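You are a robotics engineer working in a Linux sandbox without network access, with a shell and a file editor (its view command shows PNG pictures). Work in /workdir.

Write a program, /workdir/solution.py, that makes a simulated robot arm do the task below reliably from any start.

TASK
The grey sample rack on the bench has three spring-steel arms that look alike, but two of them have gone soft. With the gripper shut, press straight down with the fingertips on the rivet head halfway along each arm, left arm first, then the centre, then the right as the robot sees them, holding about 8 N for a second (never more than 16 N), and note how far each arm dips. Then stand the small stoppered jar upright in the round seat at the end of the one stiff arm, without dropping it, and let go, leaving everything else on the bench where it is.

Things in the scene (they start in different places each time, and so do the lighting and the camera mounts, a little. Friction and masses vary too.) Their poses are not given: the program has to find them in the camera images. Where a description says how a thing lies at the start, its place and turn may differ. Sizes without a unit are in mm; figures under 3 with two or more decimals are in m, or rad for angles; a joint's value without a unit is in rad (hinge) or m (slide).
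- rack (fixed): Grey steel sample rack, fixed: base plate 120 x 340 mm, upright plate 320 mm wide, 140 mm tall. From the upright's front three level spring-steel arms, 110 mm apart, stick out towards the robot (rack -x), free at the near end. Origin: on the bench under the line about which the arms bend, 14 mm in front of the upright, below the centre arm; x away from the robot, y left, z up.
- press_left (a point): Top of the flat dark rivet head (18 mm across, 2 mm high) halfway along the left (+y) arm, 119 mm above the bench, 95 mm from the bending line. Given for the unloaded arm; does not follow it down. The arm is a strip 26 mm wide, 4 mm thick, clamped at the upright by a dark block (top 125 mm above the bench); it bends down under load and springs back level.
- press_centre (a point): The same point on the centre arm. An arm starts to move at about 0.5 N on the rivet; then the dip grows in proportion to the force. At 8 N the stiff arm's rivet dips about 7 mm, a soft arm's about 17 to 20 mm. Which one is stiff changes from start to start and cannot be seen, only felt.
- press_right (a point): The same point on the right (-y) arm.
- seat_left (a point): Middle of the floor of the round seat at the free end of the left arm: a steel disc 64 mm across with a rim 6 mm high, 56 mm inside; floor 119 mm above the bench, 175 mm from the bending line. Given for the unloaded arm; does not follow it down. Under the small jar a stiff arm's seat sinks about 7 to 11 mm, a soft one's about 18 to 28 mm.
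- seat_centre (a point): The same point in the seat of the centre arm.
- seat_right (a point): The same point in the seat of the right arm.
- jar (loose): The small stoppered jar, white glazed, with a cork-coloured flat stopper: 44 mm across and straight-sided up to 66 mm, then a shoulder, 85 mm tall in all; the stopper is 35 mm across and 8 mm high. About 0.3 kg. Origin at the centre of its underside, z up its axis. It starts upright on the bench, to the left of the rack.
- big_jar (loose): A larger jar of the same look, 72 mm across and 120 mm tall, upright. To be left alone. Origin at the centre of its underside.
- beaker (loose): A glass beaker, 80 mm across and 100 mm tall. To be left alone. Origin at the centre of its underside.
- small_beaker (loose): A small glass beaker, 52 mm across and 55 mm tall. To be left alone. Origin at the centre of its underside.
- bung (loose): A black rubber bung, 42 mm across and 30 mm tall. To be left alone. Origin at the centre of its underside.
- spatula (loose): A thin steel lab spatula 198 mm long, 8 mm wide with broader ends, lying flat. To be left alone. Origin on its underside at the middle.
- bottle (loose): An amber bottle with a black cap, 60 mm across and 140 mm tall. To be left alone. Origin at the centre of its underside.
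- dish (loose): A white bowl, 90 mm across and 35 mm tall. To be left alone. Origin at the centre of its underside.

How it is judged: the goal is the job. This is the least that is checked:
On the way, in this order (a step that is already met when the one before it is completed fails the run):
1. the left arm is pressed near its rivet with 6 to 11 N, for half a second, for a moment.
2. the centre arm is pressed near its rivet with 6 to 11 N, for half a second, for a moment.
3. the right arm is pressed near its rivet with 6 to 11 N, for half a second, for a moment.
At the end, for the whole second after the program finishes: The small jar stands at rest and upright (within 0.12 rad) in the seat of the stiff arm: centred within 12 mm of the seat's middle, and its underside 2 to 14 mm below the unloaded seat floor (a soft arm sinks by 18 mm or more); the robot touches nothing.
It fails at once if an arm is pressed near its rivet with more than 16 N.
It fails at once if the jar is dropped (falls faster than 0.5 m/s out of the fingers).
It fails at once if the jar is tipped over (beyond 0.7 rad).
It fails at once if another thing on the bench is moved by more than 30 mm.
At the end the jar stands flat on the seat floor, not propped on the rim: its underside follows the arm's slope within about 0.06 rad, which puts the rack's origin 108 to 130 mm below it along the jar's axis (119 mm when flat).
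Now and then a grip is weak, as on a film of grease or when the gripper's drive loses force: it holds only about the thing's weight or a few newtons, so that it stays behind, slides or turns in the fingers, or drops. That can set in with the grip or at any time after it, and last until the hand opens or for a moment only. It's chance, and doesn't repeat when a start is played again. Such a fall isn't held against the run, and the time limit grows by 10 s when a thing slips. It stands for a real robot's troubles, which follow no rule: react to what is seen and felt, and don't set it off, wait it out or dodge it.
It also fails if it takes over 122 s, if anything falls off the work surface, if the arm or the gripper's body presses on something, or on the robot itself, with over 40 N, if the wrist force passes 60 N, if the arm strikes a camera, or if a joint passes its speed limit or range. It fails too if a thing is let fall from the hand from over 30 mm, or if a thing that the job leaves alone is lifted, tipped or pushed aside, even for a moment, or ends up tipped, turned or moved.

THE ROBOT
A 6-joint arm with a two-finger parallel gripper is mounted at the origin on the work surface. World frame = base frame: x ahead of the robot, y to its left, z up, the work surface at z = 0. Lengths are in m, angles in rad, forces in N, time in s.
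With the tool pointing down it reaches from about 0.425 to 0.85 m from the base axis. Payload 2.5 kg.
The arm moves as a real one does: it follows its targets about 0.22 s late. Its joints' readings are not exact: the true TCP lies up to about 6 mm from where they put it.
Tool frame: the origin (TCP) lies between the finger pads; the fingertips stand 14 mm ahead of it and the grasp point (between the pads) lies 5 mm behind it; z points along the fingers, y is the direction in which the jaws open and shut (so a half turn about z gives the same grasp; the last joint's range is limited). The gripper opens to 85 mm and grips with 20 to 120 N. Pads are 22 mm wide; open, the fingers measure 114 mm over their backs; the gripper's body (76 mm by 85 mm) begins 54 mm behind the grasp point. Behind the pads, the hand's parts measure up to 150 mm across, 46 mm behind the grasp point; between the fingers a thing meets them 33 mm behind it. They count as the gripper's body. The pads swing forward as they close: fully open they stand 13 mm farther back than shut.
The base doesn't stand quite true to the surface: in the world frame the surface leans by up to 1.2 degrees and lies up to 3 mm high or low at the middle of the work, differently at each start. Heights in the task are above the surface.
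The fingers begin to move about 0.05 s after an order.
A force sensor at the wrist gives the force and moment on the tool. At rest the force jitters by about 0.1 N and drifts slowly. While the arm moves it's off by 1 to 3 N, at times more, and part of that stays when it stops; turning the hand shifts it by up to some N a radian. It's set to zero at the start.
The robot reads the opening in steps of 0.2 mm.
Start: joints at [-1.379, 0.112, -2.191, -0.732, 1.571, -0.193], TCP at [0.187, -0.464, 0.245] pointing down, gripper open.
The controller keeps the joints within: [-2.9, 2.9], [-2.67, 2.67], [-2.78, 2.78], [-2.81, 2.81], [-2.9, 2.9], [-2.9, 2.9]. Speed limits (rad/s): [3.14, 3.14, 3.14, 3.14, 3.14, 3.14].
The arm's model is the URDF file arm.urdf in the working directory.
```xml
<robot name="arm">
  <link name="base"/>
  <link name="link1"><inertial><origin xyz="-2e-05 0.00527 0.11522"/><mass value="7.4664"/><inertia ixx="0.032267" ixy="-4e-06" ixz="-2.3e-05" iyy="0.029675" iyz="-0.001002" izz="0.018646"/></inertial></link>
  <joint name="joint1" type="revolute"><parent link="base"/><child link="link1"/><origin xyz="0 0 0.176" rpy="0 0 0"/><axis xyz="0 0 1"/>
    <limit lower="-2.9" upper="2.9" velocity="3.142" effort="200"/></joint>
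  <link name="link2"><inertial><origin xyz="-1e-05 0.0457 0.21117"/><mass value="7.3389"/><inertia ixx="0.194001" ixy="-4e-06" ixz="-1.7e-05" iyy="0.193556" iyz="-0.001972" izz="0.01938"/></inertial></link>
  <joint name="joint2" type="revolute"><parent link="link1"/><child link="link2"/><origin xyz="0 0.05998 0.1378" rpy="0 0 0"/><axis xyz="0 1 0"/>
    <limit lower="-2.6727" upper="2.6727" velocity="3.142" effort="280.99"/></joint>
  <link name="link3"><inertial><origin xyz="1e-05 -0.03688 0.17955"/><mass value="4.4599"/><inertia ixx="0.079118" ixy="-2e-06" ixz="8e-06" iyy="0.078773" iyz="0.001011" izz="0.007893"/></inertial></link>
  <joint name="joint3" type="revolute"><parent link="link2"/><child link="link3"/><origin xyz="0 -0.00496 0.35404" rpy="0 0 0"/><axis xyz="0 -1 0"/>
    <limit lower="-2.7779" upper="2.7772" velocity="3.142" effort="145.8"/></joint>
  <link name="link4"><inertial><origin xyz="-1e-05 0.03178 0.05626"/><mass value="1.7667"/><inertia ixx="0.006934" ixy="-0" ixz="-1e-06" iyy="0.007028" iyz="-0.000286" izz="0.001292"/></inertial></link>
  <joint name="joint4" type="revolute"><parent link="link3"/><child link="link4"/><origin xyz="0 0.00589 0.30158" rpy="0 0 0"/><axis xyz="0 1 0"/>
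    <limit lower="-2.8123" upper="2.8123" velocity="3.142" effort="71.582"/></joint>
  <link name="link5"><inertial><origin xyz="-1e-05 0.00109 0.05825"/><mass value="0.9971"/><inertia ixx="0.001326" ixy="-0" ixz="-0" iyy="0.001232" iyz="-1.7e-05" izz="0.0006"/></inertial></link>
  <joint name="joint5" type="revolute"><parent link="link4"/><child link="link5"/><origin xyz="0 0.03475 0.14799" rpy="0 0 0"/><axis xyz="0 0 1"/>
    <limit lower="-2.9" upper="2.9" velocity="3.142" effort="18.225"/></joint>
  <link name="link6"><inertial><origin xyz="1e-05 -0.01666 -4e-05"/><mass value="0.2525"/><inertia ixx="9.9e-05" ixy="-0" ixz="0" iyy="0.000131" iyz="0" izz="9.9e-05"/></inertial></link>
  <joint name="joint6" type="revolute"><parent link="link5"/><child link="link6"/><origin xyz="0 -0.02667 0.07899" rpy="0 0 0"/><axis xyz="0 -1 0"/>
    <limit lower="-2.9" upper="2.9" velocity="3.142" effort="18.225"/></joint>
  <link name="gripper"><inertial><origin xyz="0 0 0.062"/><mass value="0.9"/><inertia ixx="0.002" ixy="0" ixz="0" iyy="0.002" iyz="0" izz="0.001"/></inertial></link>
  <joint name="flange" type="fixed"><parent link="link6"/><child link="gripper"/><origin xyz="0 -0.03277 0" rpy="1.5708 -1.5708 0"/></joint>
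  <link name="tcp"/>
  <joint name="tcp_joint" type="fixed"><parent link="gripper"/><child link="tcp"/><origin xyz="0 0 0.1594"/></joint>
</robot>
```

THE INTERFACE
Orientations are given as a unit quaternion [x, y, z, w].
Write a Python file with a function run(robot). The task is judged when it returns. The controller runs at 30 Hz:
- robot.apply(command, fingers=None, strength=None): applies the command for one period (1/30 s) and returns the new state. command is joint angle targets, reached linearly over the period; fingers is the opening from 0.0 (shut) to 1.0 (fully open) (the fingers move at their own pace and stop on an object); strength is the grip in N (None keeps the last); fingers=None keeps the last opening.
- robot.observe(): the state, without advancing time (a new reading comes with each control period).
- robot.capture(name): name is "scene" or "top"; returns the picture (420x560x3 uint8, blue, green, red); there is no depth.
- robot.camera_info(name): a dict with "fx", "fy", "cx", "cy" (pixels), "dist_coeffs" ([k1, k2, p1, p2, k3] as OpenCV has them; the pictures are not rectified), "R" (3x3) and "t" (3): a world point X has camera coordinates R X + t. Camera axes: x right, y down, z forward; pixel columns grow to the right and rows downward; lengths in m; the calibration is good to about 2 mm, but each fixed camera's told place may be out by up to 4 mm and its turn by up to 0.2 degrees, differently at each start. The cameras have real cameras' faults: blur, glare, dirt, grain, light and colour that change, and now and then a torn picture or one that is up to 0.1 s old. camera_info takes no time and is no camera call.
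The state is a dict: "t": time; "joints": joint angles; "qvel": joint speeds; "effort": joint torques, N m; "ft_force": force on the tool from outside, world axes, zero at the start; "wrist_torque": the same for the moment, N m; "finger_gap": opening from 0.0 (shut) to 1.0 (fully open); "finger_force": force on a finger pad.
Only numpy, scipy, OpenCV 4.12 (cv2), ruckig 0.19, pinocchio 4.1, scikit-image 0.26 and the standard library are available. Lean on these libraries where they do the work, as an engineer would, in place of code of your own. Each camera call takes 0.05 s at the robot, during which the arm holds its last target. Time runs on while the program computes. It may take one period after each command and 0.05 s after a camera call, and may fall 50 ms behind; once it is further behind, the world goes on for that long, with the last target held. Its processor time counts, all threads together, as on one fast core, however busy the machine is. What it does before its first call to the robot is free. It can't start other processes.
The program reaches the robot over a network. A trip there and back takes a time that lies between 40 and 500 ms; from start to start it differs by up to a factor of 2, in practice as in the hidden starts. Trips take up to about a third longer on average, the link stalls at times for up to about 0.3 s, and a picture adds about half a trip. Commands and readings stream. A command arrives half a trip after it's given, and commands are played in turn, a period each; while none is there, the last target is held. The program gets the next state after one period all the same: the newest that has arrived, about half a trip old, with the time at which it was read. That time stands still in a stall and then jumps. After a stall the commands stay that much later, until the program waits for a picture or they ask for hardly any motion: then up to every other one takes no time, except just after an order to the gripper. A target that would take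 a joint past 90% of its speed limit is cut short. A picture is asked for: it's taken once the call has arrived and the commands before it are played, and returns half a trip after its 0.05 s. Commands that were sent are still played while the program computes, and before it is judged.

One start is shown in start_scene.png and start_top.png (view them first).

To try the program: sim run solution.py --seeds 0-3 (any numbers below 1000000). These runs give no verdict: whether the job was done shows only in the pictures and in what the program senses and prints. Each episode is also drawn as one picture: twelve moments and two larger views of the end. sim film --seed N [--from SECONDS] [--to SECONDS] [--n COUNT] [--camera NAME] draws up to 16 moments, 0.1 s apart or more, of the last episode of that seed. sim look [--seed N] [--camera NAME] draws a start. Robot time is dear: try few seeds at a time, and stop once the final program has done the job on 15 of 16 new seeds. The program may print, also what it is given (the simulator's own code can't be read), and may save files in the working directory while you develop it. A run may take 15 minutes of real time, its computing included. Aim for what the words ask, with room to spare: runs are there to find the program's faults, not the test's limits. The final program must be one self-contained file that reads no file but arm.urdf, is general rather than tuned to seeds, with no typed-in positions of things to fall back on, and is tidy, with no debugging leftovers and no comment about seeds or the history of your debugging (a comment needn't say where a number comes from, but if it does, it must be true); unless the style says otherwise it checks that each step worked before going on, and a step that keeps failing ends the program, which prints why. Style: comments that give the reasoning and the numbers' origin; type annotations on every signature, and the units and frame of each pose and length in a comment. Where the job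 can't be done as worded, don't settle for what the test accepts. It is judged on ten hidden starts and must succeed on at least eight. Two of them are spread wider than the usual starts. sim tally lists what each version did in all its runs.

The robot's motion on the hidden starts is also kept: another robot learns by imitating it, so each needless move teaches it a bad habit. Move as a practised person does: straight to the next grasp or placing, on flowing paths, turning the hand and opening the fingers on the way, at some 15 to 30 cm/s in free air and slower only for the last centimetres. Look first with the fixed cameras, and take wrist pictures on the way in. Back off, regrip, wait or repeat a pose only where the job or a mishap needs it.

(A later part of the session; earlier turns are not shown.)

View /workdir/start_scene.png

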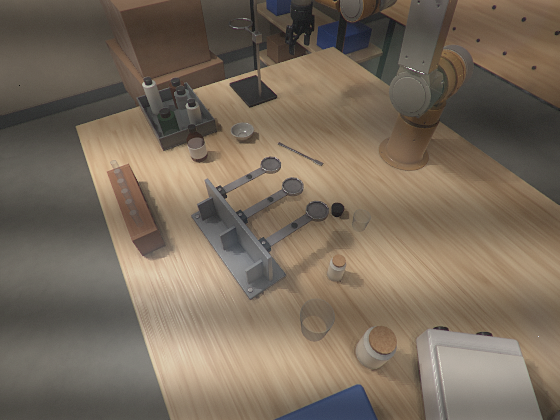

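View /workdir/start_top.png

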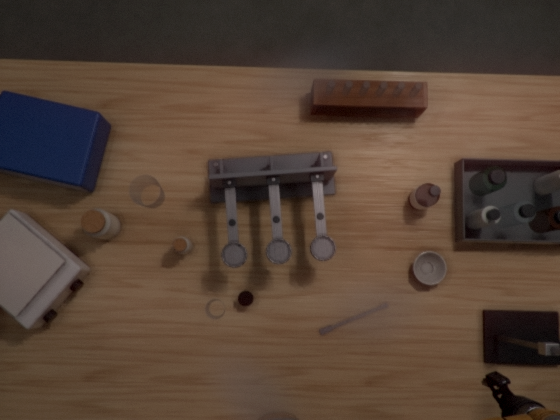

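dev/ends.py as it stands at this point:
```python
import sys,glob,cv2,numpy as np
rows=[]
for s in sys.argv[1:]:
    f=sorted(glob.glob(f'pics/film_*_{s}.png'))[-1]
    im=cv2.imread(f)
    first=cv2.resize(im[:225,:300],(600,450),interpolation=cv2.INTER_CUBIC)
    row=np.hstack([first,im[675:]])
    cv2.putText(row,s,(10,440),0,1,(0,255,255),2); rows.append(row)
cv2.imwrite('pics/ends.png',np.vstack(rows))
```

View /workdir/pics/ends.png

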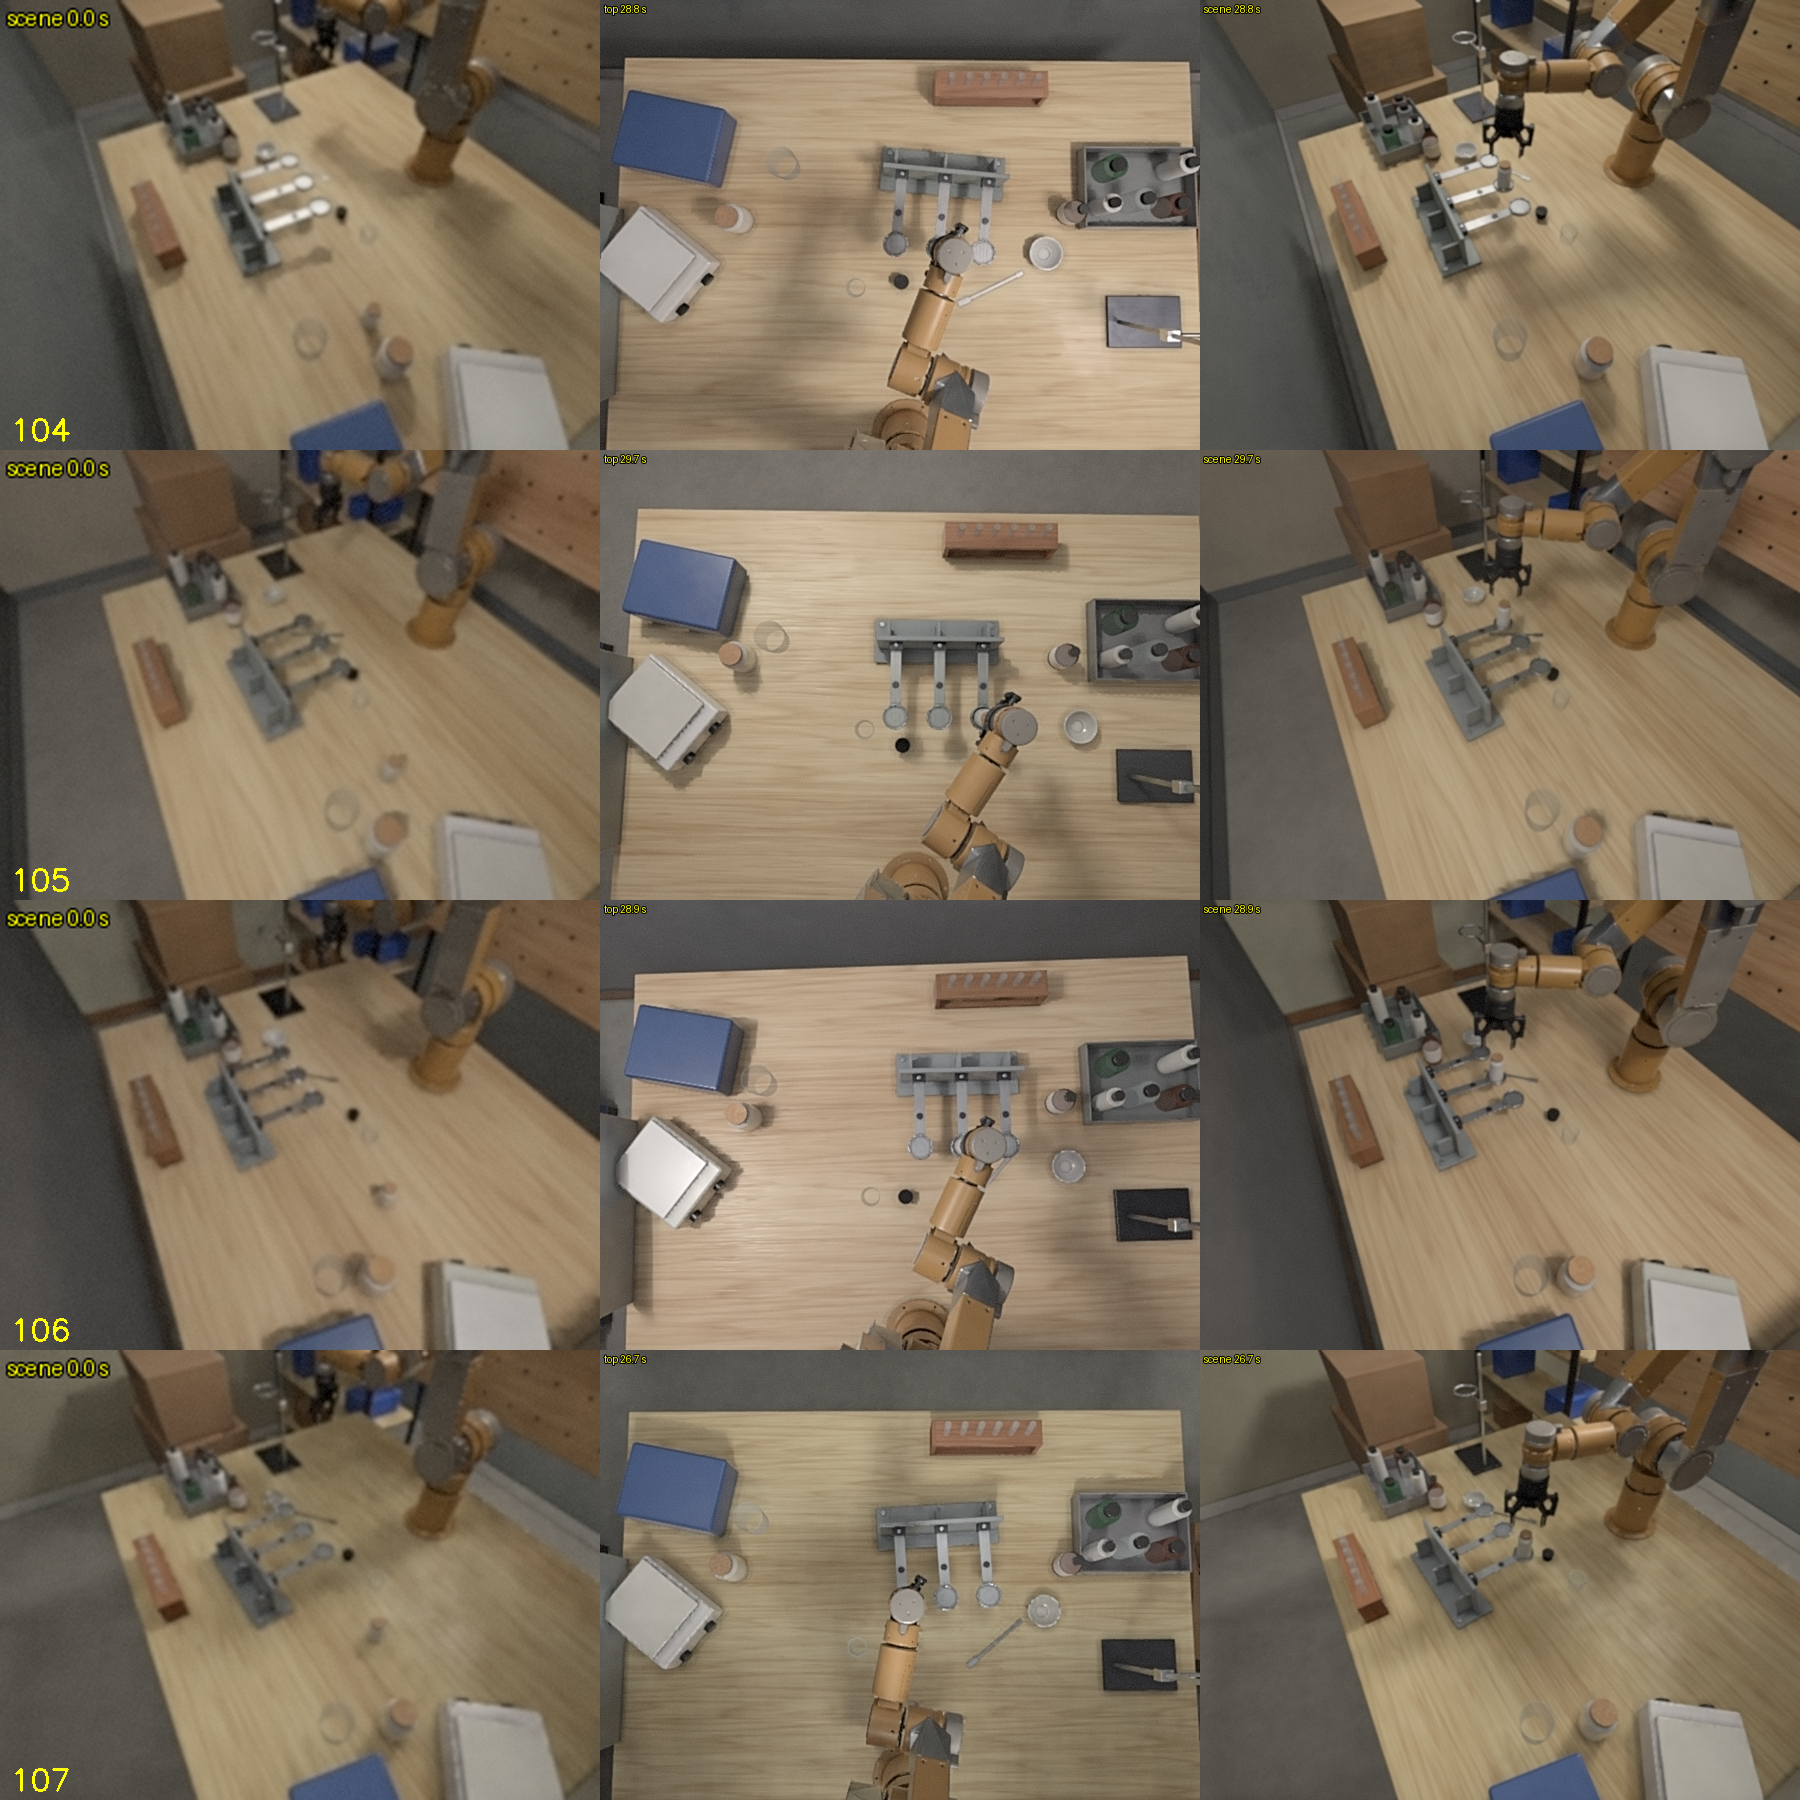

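```bash
cd /workdir && sim run solution.py --seeds 108-111 | tee -a dev/final.txt; python dev/ends.py 108 109 110 111
```

View /workdir/pics/ends.png

```text
seed 108: ran (29.2 s, 0.18 s of it while the program computed)
  peaks (forces smoothed over 0.04 s; joint_speed as a share of its limit): {'wrist_N': 10.42, 'joint_speed': 0.32}
  printed:
    The left arm dips 7.8 mm under 8 N.
    The centre arm dips 15.3 mm under 8 N.
    The right arm dips 16.6 mm under 8 N.
    The left arm is the stiff one.
    Above the seat the jar is seen [0. 0. 0.] mm from where it was expected.
    The jar stands in its seat, about 4 mm from the middle.
seed 109: ran (28.7 s, 0.18 s of it while the program computed)
  peaks (forces smoothed over 0.04 s; joint_speed as a share of its limit): {'wrist_N': 9.93, 'joint_speed': 0.31}
  printed:
    The left arm dips 15.6 mm under 8 N.
    The centre arm dips 7.8 mm under 8 N.
    The right arm dips 15.5 mm under 8 N.
    The centre arm is the stiff one.
    Above the seat the jar is seen [-1.5  1.  -0.7] mm from where it was expected.
    The jar stands in its seat, about 1 mm from the middle.
seed 110: ran (28.77 s, 0.17 s of it while the program computed)
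  peaks (forces smoothed over 0.04 s; joint_speed as a share of its limit): {'wrist_N': 9.12, 'joint_speed': 0.28}
  printed:
    The left arm dips 16.4 mm under 8 N.
    The centre arm dips 7.9 mm under 8 N.
    The right arm dips 14.6 mm under 8 N.
    The centre arm is the stiff one.
    Above the seat the jar is seen [-4.1  1.6 -1.1] mm from where it was expected.
    The jar stands in its seat, about 3 mm from the middle.
seed 111: ran (29.62 s, 0.17 s of it while the program computed)
  peaks (forces smoothed over 0.04 s; joint_speed as a share of its limit): {'wrist_N': 8.66, 'joint_speed': 0.28}
  printed:
    The left arm dips 18.7 mm under 8 N.
    The centre arm dips 16.0 mm under 8 N.
    The right arm dips 7.3 mm under 8 N.
    The right arm is the stiff one.
    Above the seat the jar is seen [-2.6  2.6 -2.2] mm from where it was expected.
    The jar stands in its seat, about 3 mm from the middle.
seed 108 drawn, picture: /workdir/pics/film_97_108.png
seed 109 drawn, picture: /workdir/pics/film_97_109.png
seed 110 drawn, picture: /workdir/pics/film_97_110.png
seed 111 drawn, picture: /workdir/pics/film_97_111.png
4 run
```

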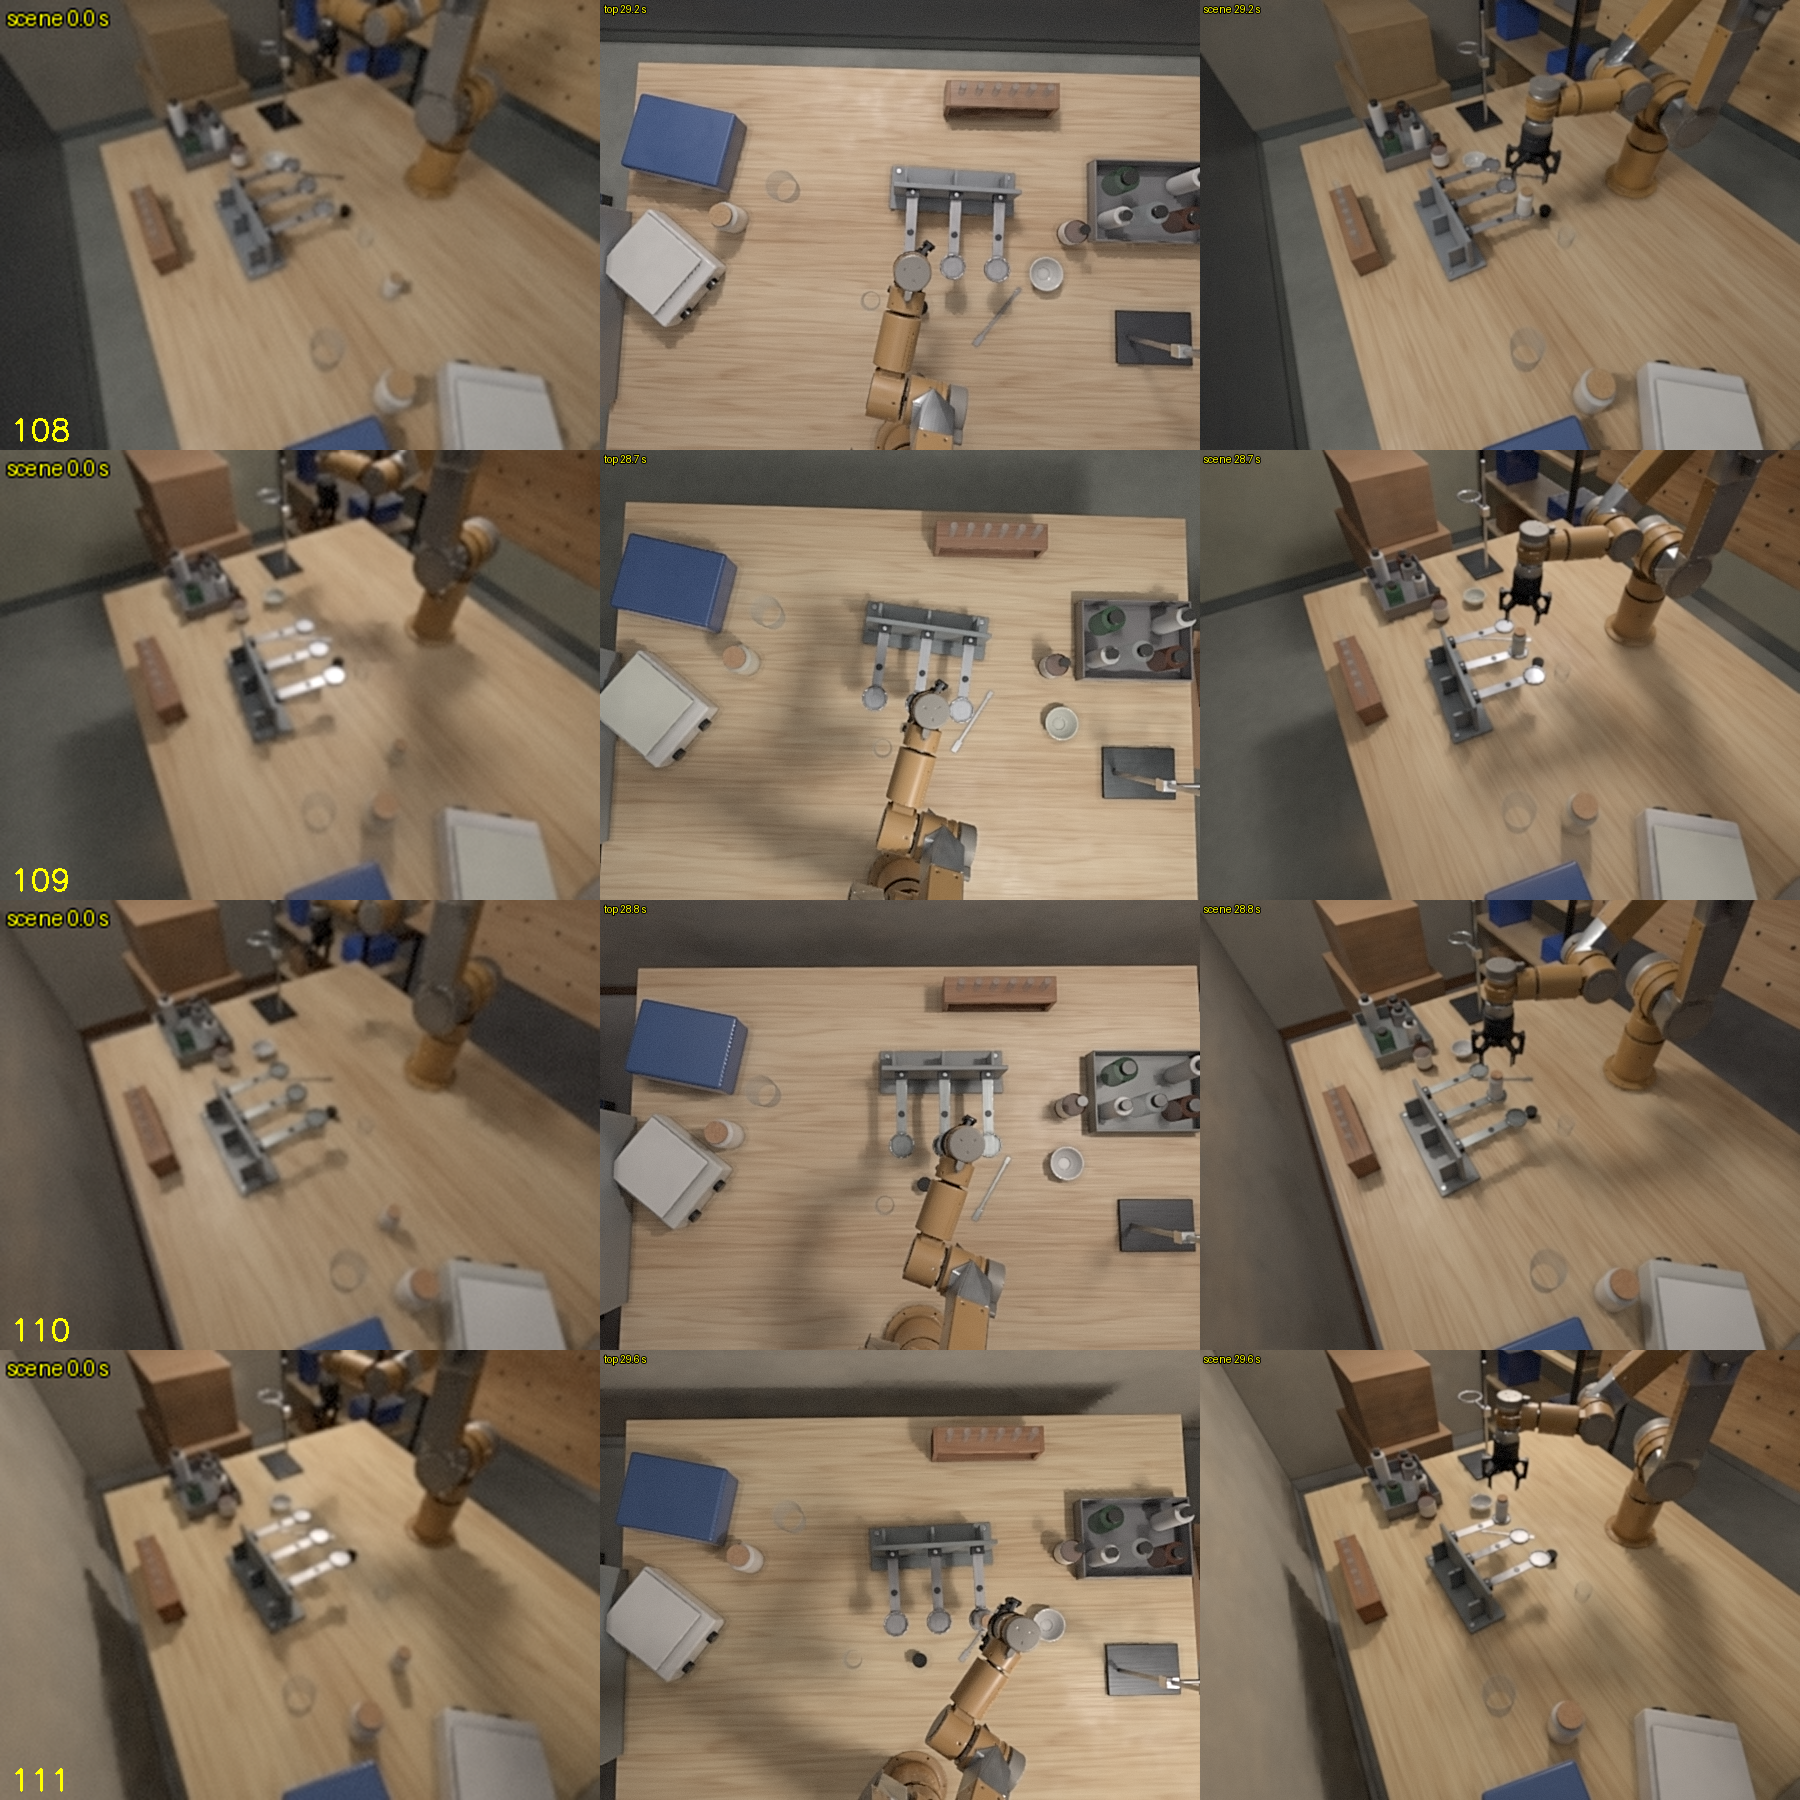

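```bash
cd /workdir && sim run solution.py --seeds 112-115 | tee -a dev/final.txt; python dev/ends.py 112 113 114 115; sim tally | tail -40
```

View /workdir/pics/ends.png

```text
seed 112: ran (28.38 s, 0.15 s of it while the program computed)
  peaks (forces smoothed over 0.04 s; joint_speed as a share of its limit): {'wrist_N': 8.87, 'joint_speed': 0.3}
  printed:
    The left arm dips 15.8 mm under 8 N.
    The centre arm dips 7.2 mm under 8 N.
    The right arm dips 15.0 mm under 8 N.
    The centre arm is the stiff one.
    Above the seat the jar is seen [ 1.9  1.9 -1.2] mm from where it was expected.
    The jar stands in its seat, about 1 mm from the middle.
seed 113: ran (29.39 s, 0.16 s of it while the program computed)
  peaks (forces smoothed over 0.04 s; joint_speed as a share of its limit): {'wrist_N': 8.82, 'joint_speed': 0.26}
  printed:
    The left arm dips 17.3 mm under 8 N.
    The centre arm dips 15.8 mm under 8 N.
    The right arm dips 7.6 mm under 8 N.
    The right arm is the stiff one.
    Above the seat the jar is seen [-0.9  1.7 -1.3] mm from where it was expected.
    The jar stands in its seat, about 1 mm from the middle.
seed 114: ran (30.81 s, 0.19 s of it while the program computed)
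  peaks (forces smoothed over 0.04 s; joint_speed as a share of its limit): {'wrist_N': 10.0, 'joint_speed': 0.28}
  printed:
    The left arm dips 15.7 mm under 8 N.
    The centre arm dips 7.4 mm under 8 N.
    The right arm dips 16.7 mm under 8 N.
    The centre arm is the stiff one.
    Above the seat the jar is seen [-1.6  1.1 -0.8] mm from where it was expected.
    The jar stands in its seat, about 1 mm from the middle.
seed 115: ran (26.93 s, 0.16 s of it while the program computed)
  peaks (forces smoothed over 0.04 s; joint_speed as a share of its limit): {'wrist_N': 9.65, 'joint_speed': 0.3}
  printed:
    The left arm dips 6.7 mm under 8 N.
    The centre arm dips 16.3 mm under 8 N.
    The right arm dips 18.4 mm under 8 N.
    The left arm is the stiff one.
    Above the seat the jar is seen [ 2.2  2.1 -1.3] mm from where it was expected.
    The jar stands in its seat, about 3 mm from the middle.
seed 112 drawn, picture: /workdir/pics/film_101_112.png
seed 113 drawn, picture: /workdir/pics/film_101_113.png
seed 114 drawn, picture: /workdir/pics/film_101_114.png
seed 115 drawn, picture: /workdir/pics/film_101_115.png
4 run
version 1, dev/grab.py: 2 runs, on seeds 0-1; peak wrist force 0 N, highest fall 0 mm, largest shift of a thing to be left alone 0 mm
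version 2, dev/grab.py: 20 runs, on seeds 0-19; peak wrist force 0 N, highest fall 0 mm, largest shift of a thing to be left alone 0 mm
version 3, dev/exp1.py: 1 runs, on seeds 3; peak wrist force 9 N, highest fall 0 mm, largest shift of a thing to be left alone 0 mm
version 4, dev/w.py: 3 runs, on seeds 0-2; peak wrist force 12 N, highest fall 0 mm, largest shift of a thing to be left alone 0 mm
version 5, dev/w.py: 12 runs, on seeds 4-8,16,23,41,58; peak wrist force 15 N, highest fall 133 mm, largest shift of a thing to be left alone 287 mm
version 6, dev/prop.py: 2 runs, on seeds 9; peak wrist force 10 N, highest fall 0 mm, largest shift of a thing to be left alone 0 mm
version 7, dev/slip.py: 2 runs, on seeds 10,12; peak wrist force 10 N, highest fall 105 mm, largest shift of a thing to be left alone 0 mm
version 8, dev/grab.py: 40 runs, on seeds 20-59; peak wrist force 0 N, highest fall 0 mm, largest shift of a thing to be left alone 0 mm
version 9, dev/lean.py: 2 runs, on seeds 23,41; peak wrist force 9 N, highest fall 0 mm, largest shift of a thing to be left alone 0 mm
version 10, dev/w.py: 1 runs, on seeds 13; peak wrist force 10 N, highest fall 0 mm, largest shift of a thing to be left alone 0 mm
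version 11, solution.py as it stands: 16 runs, on seeds 100-115; peak wrist force 10 N, highest fall 0 mm, largest shift of a thing to be left alone 0 mm
```

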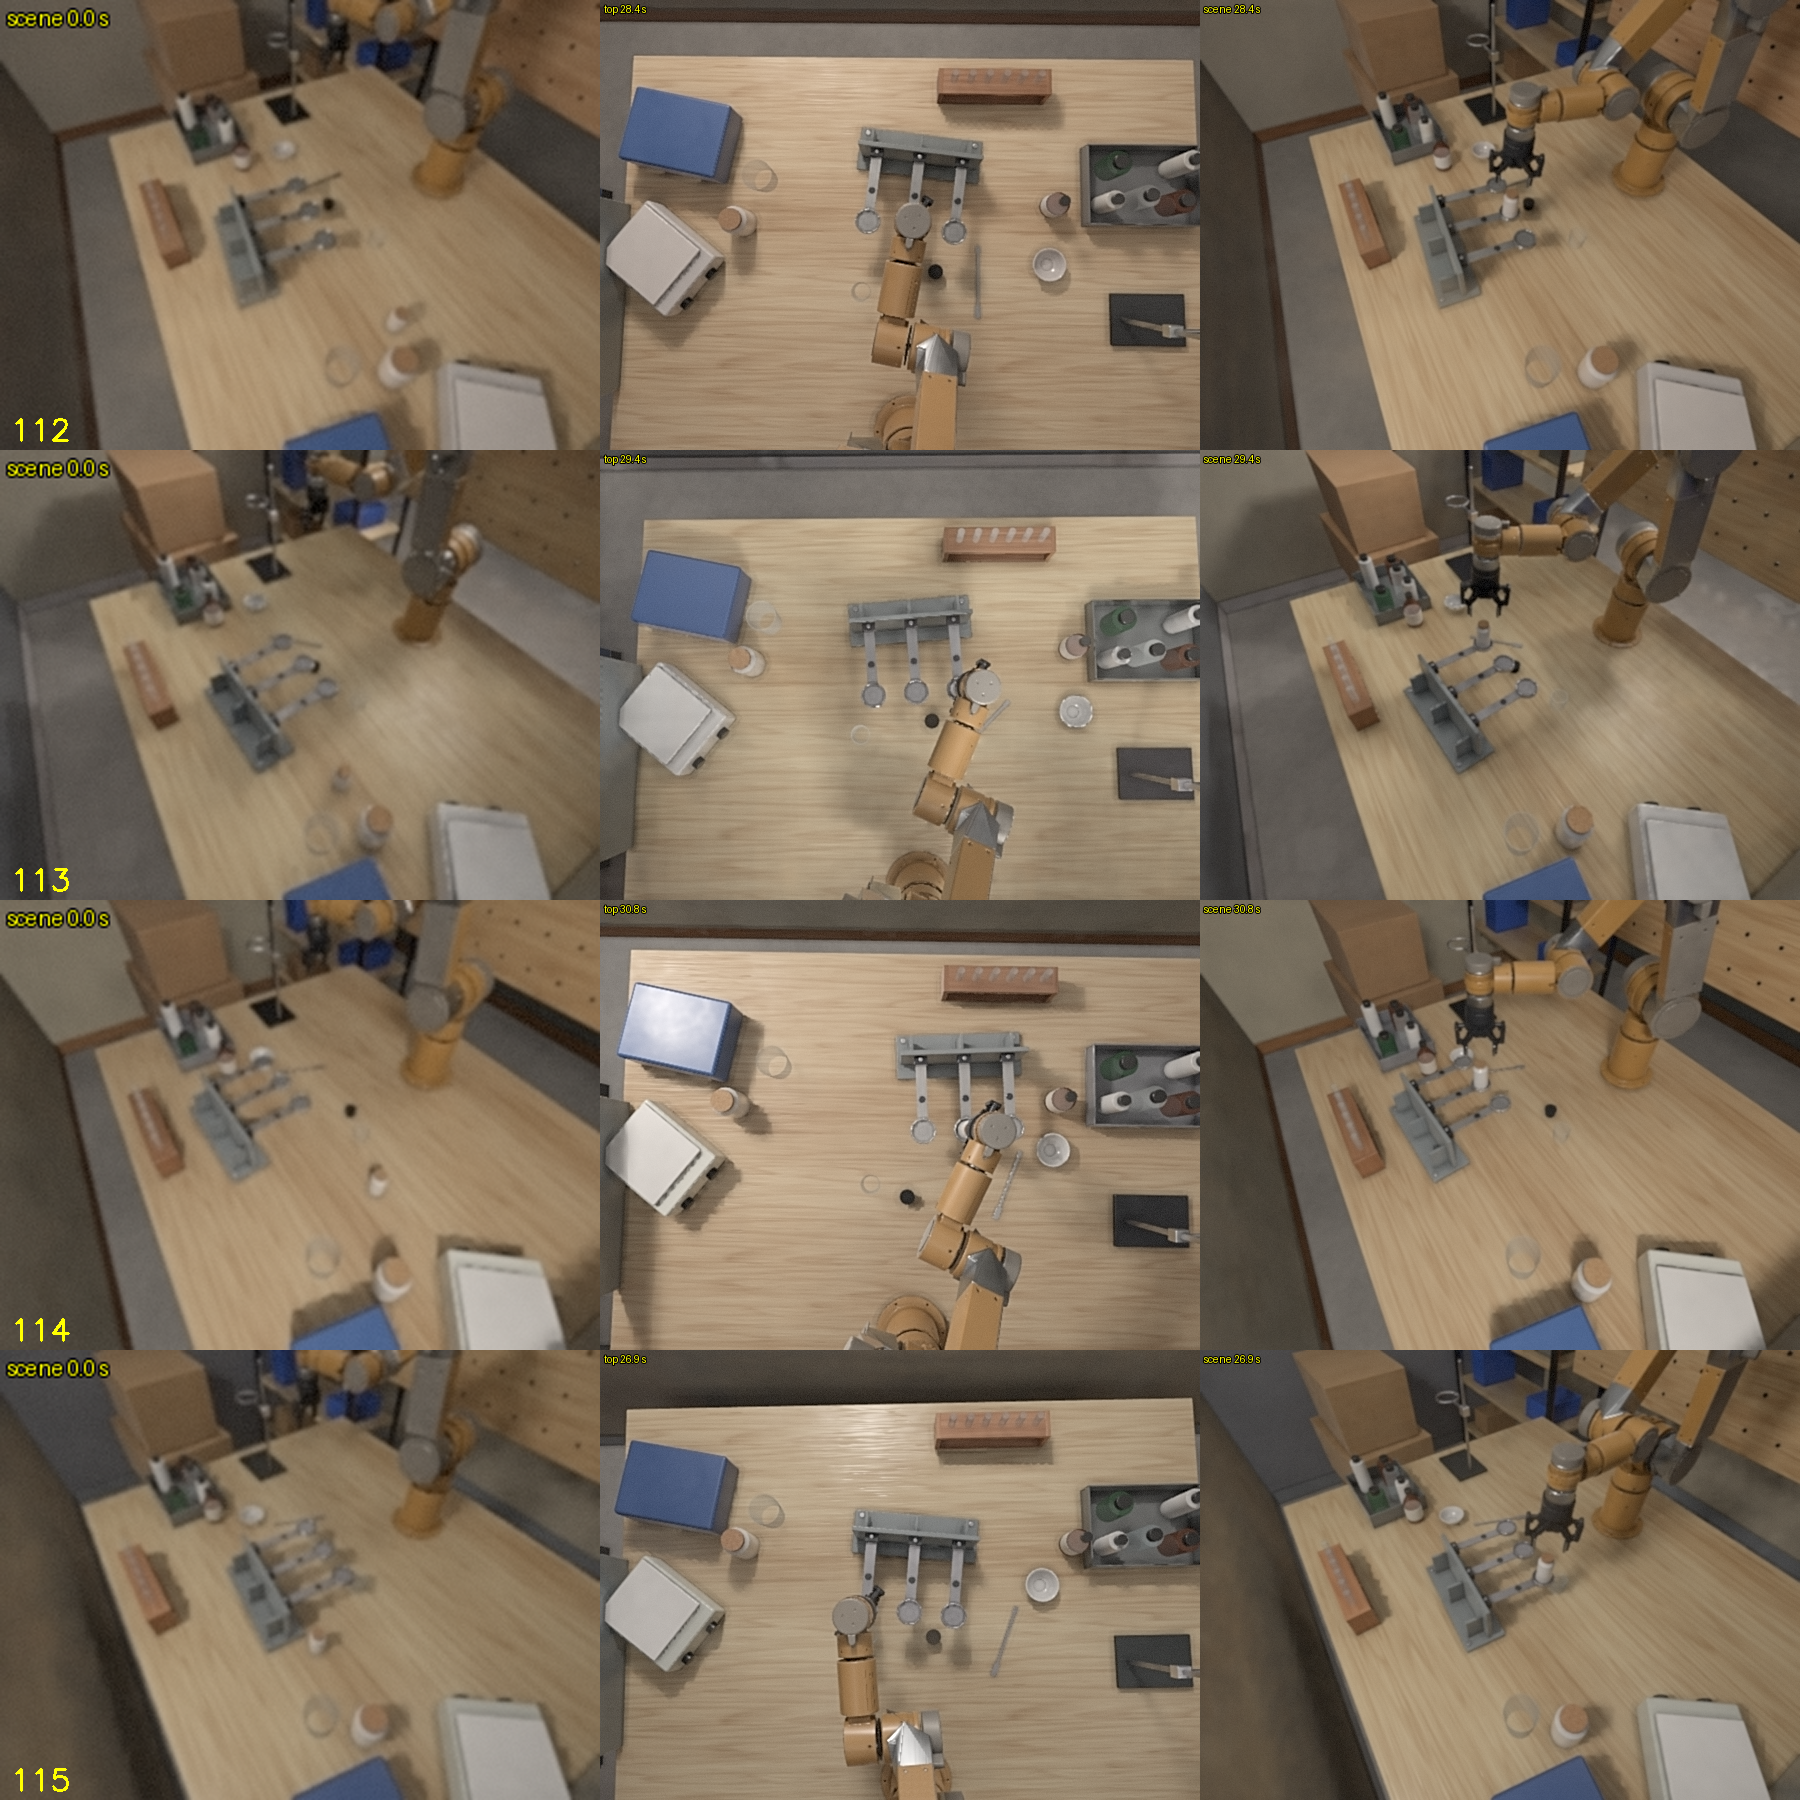

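```bash
cd /workdir && md5sum solution.py; grep -nE "^seed [0-9]+:|peaks|Stopped|fell|shift" dev/all.txt | cut -c1-190 | head -80; ls pics | grep film | sort -t_ -k2 -n | tr '\n' ' '; echo; grep -nE "DBG|seed|TODO|open\(['\"]" solution.py
```

```text
1b026d722ef19484dc7c8e14bb4cb550  solution.py
1:seed 0: ran (30.23 s, 0.23 s of it while the program computed)
2:  peaks (forces smoothed over 0.04 s; joint_speed as a share of its limit): {'wrist_N': 11.78, 'joint_speed': 0.34}
19:seed 1: ran (30.87 s, 0.22 s of it while the program computed)
20:  peaks (forces smoothed over 0.04 s; joint_speed as a share of its limit): {'wrist_N': 10.62, 'joint_speed': 0.27}
37:seed 2: ran (28.02 s, 0.22 s of it while the program computed)
38:  peaks (forces smoothed over 0.04 s; joint_speed as a share of its limit): {'wrist_N': 11.64, 'joint_speed': 0.31}
59:seed 4: ran (49.82 s, 0.34 s of it while the program computed)
60:  peaks (forces smoothed over 0.04 s; joint_speed as a share of its limit): {'wrist_N': 14.56, 'joint_speed': 0.3}
97:    Stopped: the jar is not standing upright anywhere in sight.
99:seed 5: ran (30.64 s, 0.17 s of it while the program computed)
100:  peaks (forces smoothed over 0.04 s; joint_speed as a share of its limit): {'wrist_N': 8.97, 'joint_speed': 0.29}
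119:seed 6: ran (36.36 s, 0.32 s of it while the program computed)
120:  peaks (forces smoothed over 0.04 s; joint_speed as a share of its limit): {'wrist_N': 9.89, 'joint_speed': 0.45}
143:    Stopped: the jar is not standing upright anywhere in sight.
145:seed 7: ran (29.71 s, 0.17 s of it while the program computed)
146:  peaks (forces smoothed over 0.04 s; joint_speed as a share of its limit): {'wrist_N': 9.05, 'joint_speed': 0.3}
170:seed 4: ran (29.33 s, 0.17 s of it while the program computed)
171:  peaks (forces smoothed over 0.04 s; joint_speed as a share of its limit): {'wrist_N': 9.62, 'joint_speed': 0.28}
190:seed 6: ran (29.07 s, 0.14 s of it while the program computed)
191:  peaks (forces smoothed over 0.04 s; joint_speed as a share of its limit): {'wrist_N': 9.31, 'joint_speed': 0.29}
210:seed 8: ran (29.9 s, 0.17 s of it while the program computed)
211:  peaks (forces smoothed over 0.04 s; joint_speed as a share of its limit): {'wrist_N': 10.3, 'joint_speed': 0.3}
230:seed 16: ran (28.24 s, 0.18 s of it while the program computed)
231:  peaks (forces smoothed over 0.04 s; joint_speed as a share of its limit): {'wrist_N': 9.51, 'joint_speed': 0.3}
261:seed 9: ran (29.93 s, 0.16 s of it while the program computed)
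262:  peaks (forces smoothed over 0.04 s; joint_speed as a share of its limit): {'wrist_N': 9.44, 'joint_speed': 0.48}
282:    Stopped: the arm cannot reach [0.522 0.029 0.195].
286:seed 9: ran (56.46 s, 0.25 s of it while the program computed)
287:  peaks (forces smoothed over 0.04 s; joint_speed as a share of its limit): {'wrist_N': 10.21, 'joint_speed': 0.4}
342:seed 10: ran (43.15 s, 0.43 s of it while the program computed)
343:  peaks (forces smoothed over 0.04 s; joint_speed as a share of its limit): {'wrist_N': 9.72, 'joint_speed': 0.31}
382:seed 12: ran (29.89 s, 0.29 s of it while the program computed)
383:  peaks (forces smoothed over 0.04 s; joint_speed as a share of its limit): {'wrist_N': 9.28, 'joint_speed': 0.38}
404:    Stopped: the jar is not standing upright anywhere in sight.
408:seed 23: ran (31.02 s, 0.3 s of it while the program computed)
409:  peaks (forces smoothed over 0.04 s; joint_speed as a share of its limit): {'wrist_N': 8.62, 'joint_speed': 0.29}
434:seed 41: ran (31.08 s, 0.23 s of it while the program computed)
435:  peaks (forces smoothed over 0.04 s; joint_speed as a share of its limit): {'wrist_N': 9.84, 'joint_speed': 0.3}
464:seed 23: ran (31.44 s, 0.33 s of it while the program computed)
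465:  peaks (forces smoothed over 0.04 s; joint_speed as a share of its limit): {'wrist_N': 8.6, 'joint_speed': 0.29}
490:seed 41: ran (31.9 s, 0.27 s of it while the program computed)
491:  peaks (forces smoothed over 0.04 s; joint_speed as a share of its limit): {'wrist_N': 9.09, 'joint_speed': 0.3}
520:seed 23: ran (40.5 s, 0.31 s of it while the program computed)
521:  peaks (forces smoothed over 0.04 s; joint_speed as a share of its limit): {'wrist_N': 8.6, 'joint_speed': 0.29}
552:seed 58: ran (30.79 s, 0.54 s of it while the program computed)
553:  peaks (forces smoothed over 0.04 s; joint_speed as a share of its limit): {'wrist_N': 8.91, 'joint_speed': 0.4}
581:seed 13: ran (51.01 s, 0.47 s of it while the program computed)
582:  peaks (forces smoothed over 0.04 s; joint_speed as a share of its limit): {'wrist_N': 9.55, 'joint_speed': 0.35}
film_23_3.png film_26_0.png film_26_1.png film_26_2.png film_30_4.png film_30_5.png film_30_6.png film_30_7.png film_34_16.png film_34_4.png film_34_6.png film_34_8.png film_35_9.png film_36_9.png film_37_10.png film_38_12.png film_80_23.png film_80_41.png film_82_23.png film_82_41.png film_84_23.png film_84_58.png film_85_13.png film_89_100.png film_89_101.png film_89_102.png film_89_103.png film_93_104.png film_93_105.png film_93_106.png film_93_107.png film_97_108.png film_97_109.png film_97_110.png film_97_111.png film_101_112.png film_101_113.png film_101_114.png film_101_115.png
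```

```bash
cd /workdir && python - <<'P'
import cv2,numpy as np
def sheet(names,out):
    rows=[]
    for n in names:
        im=cv2.imread(f'pics/film_{n}.png')
        first=cv2.resize(im[:225,:300],(600,450),interpolation=cv2.INTER_CUBIC)
        row=np.hstack([first,im[675:]]); cv2.putText(row,n,(10,440),0,1,(0,255,255),2); rows.append(row)
    cv2.imwrite(out,np.vstack(rows))
sheet(['30_4','30_6'],'pics/ends.png'); sheet(['82_41','84_23','84_58'],'pics/ends2.png')
P
```

View /workdir/pics/ends.png

View /workdir/pics/ends2.png

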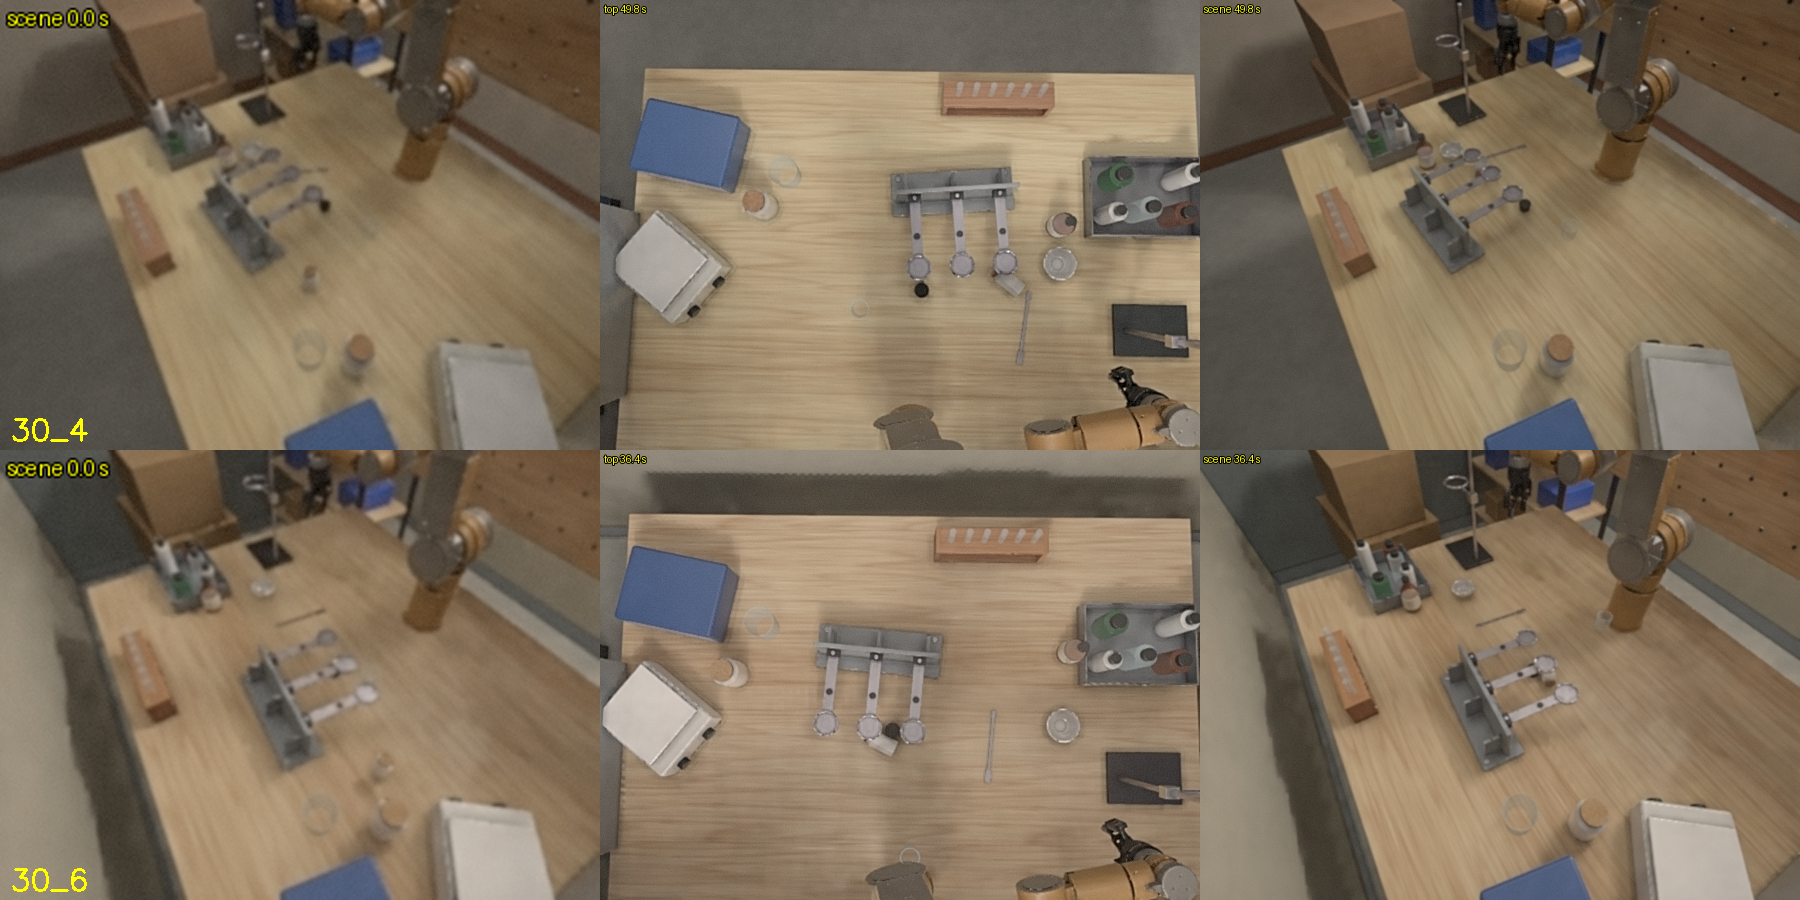

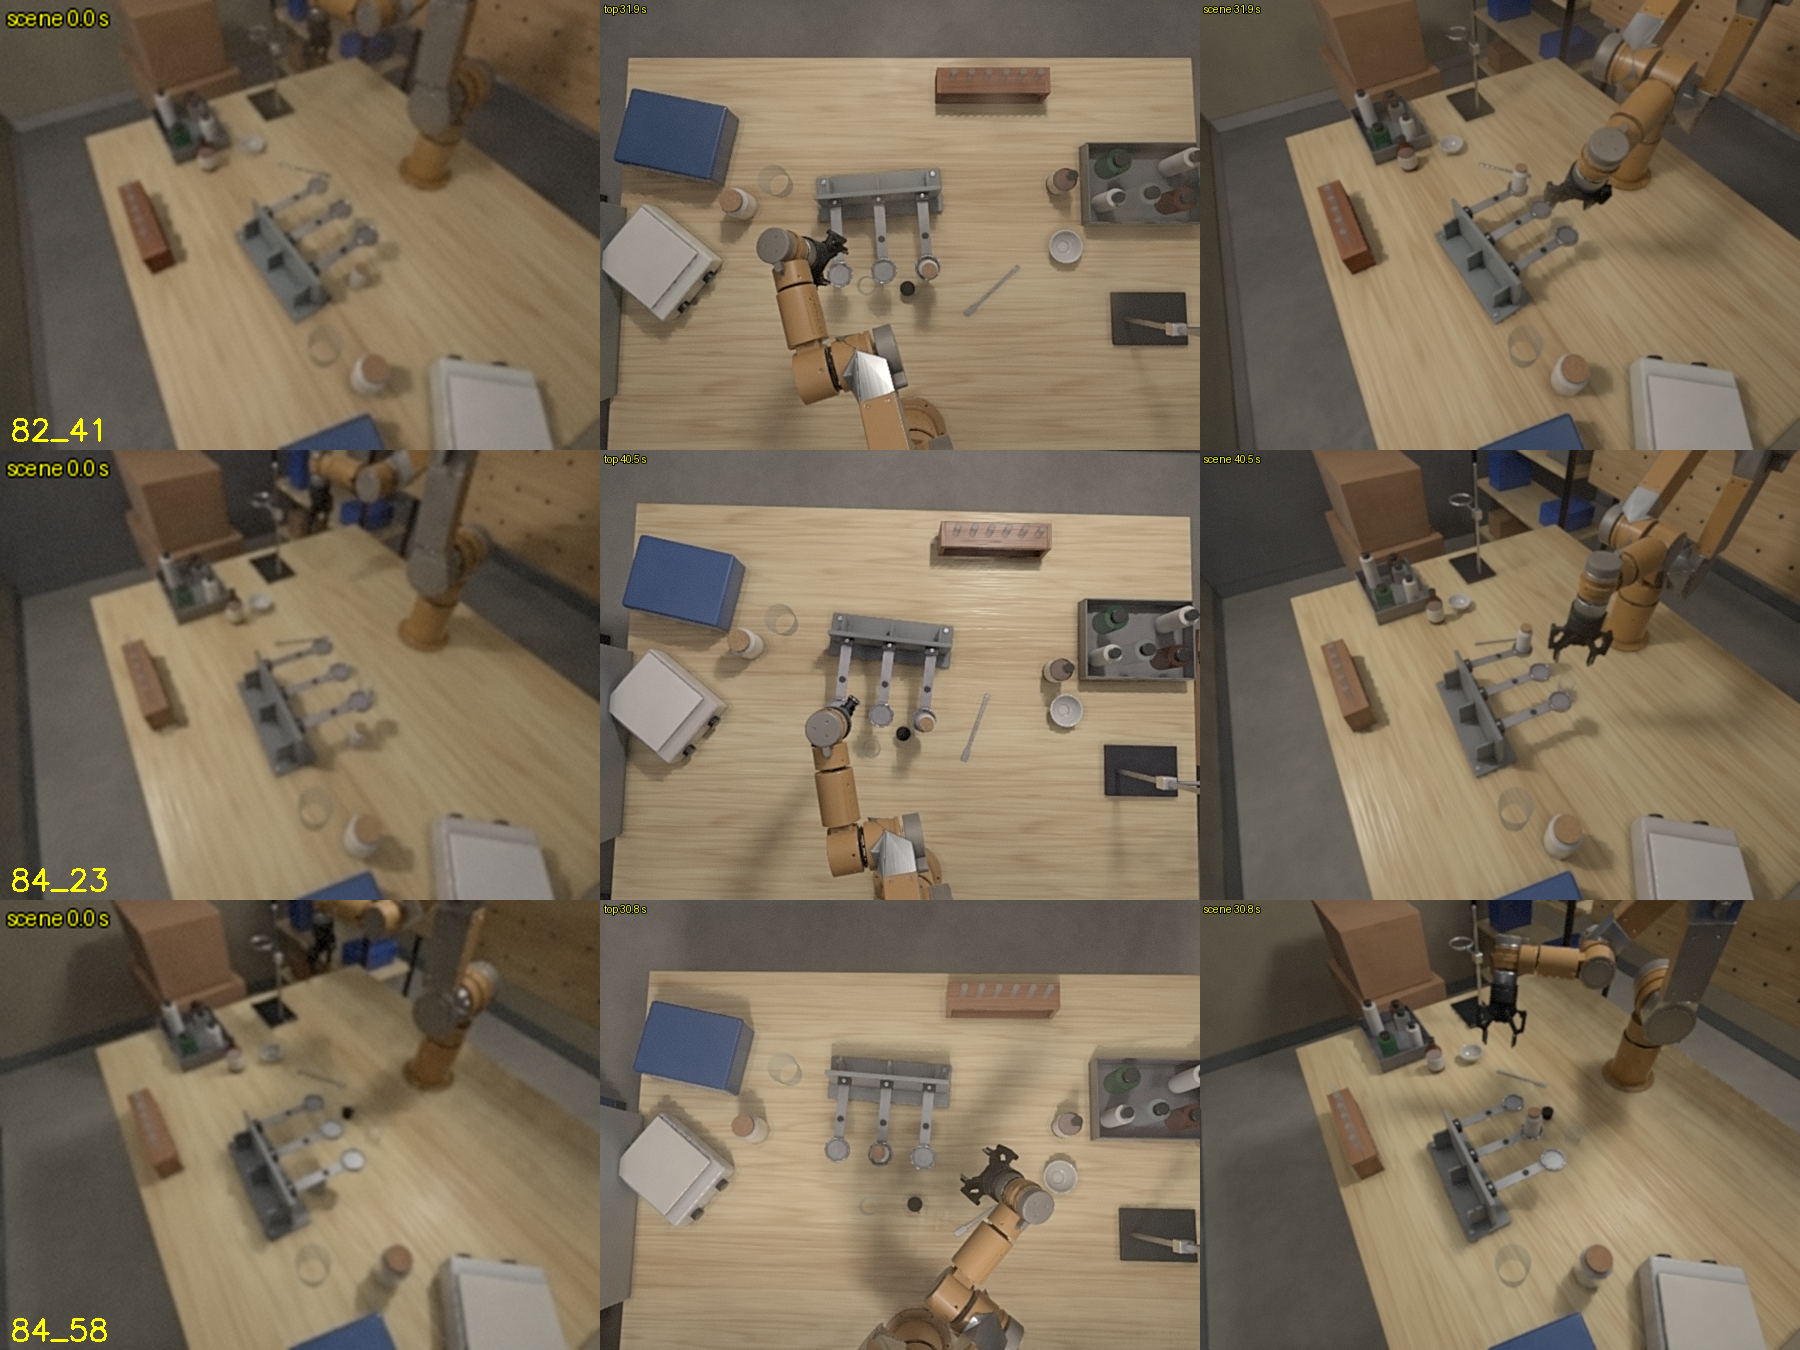

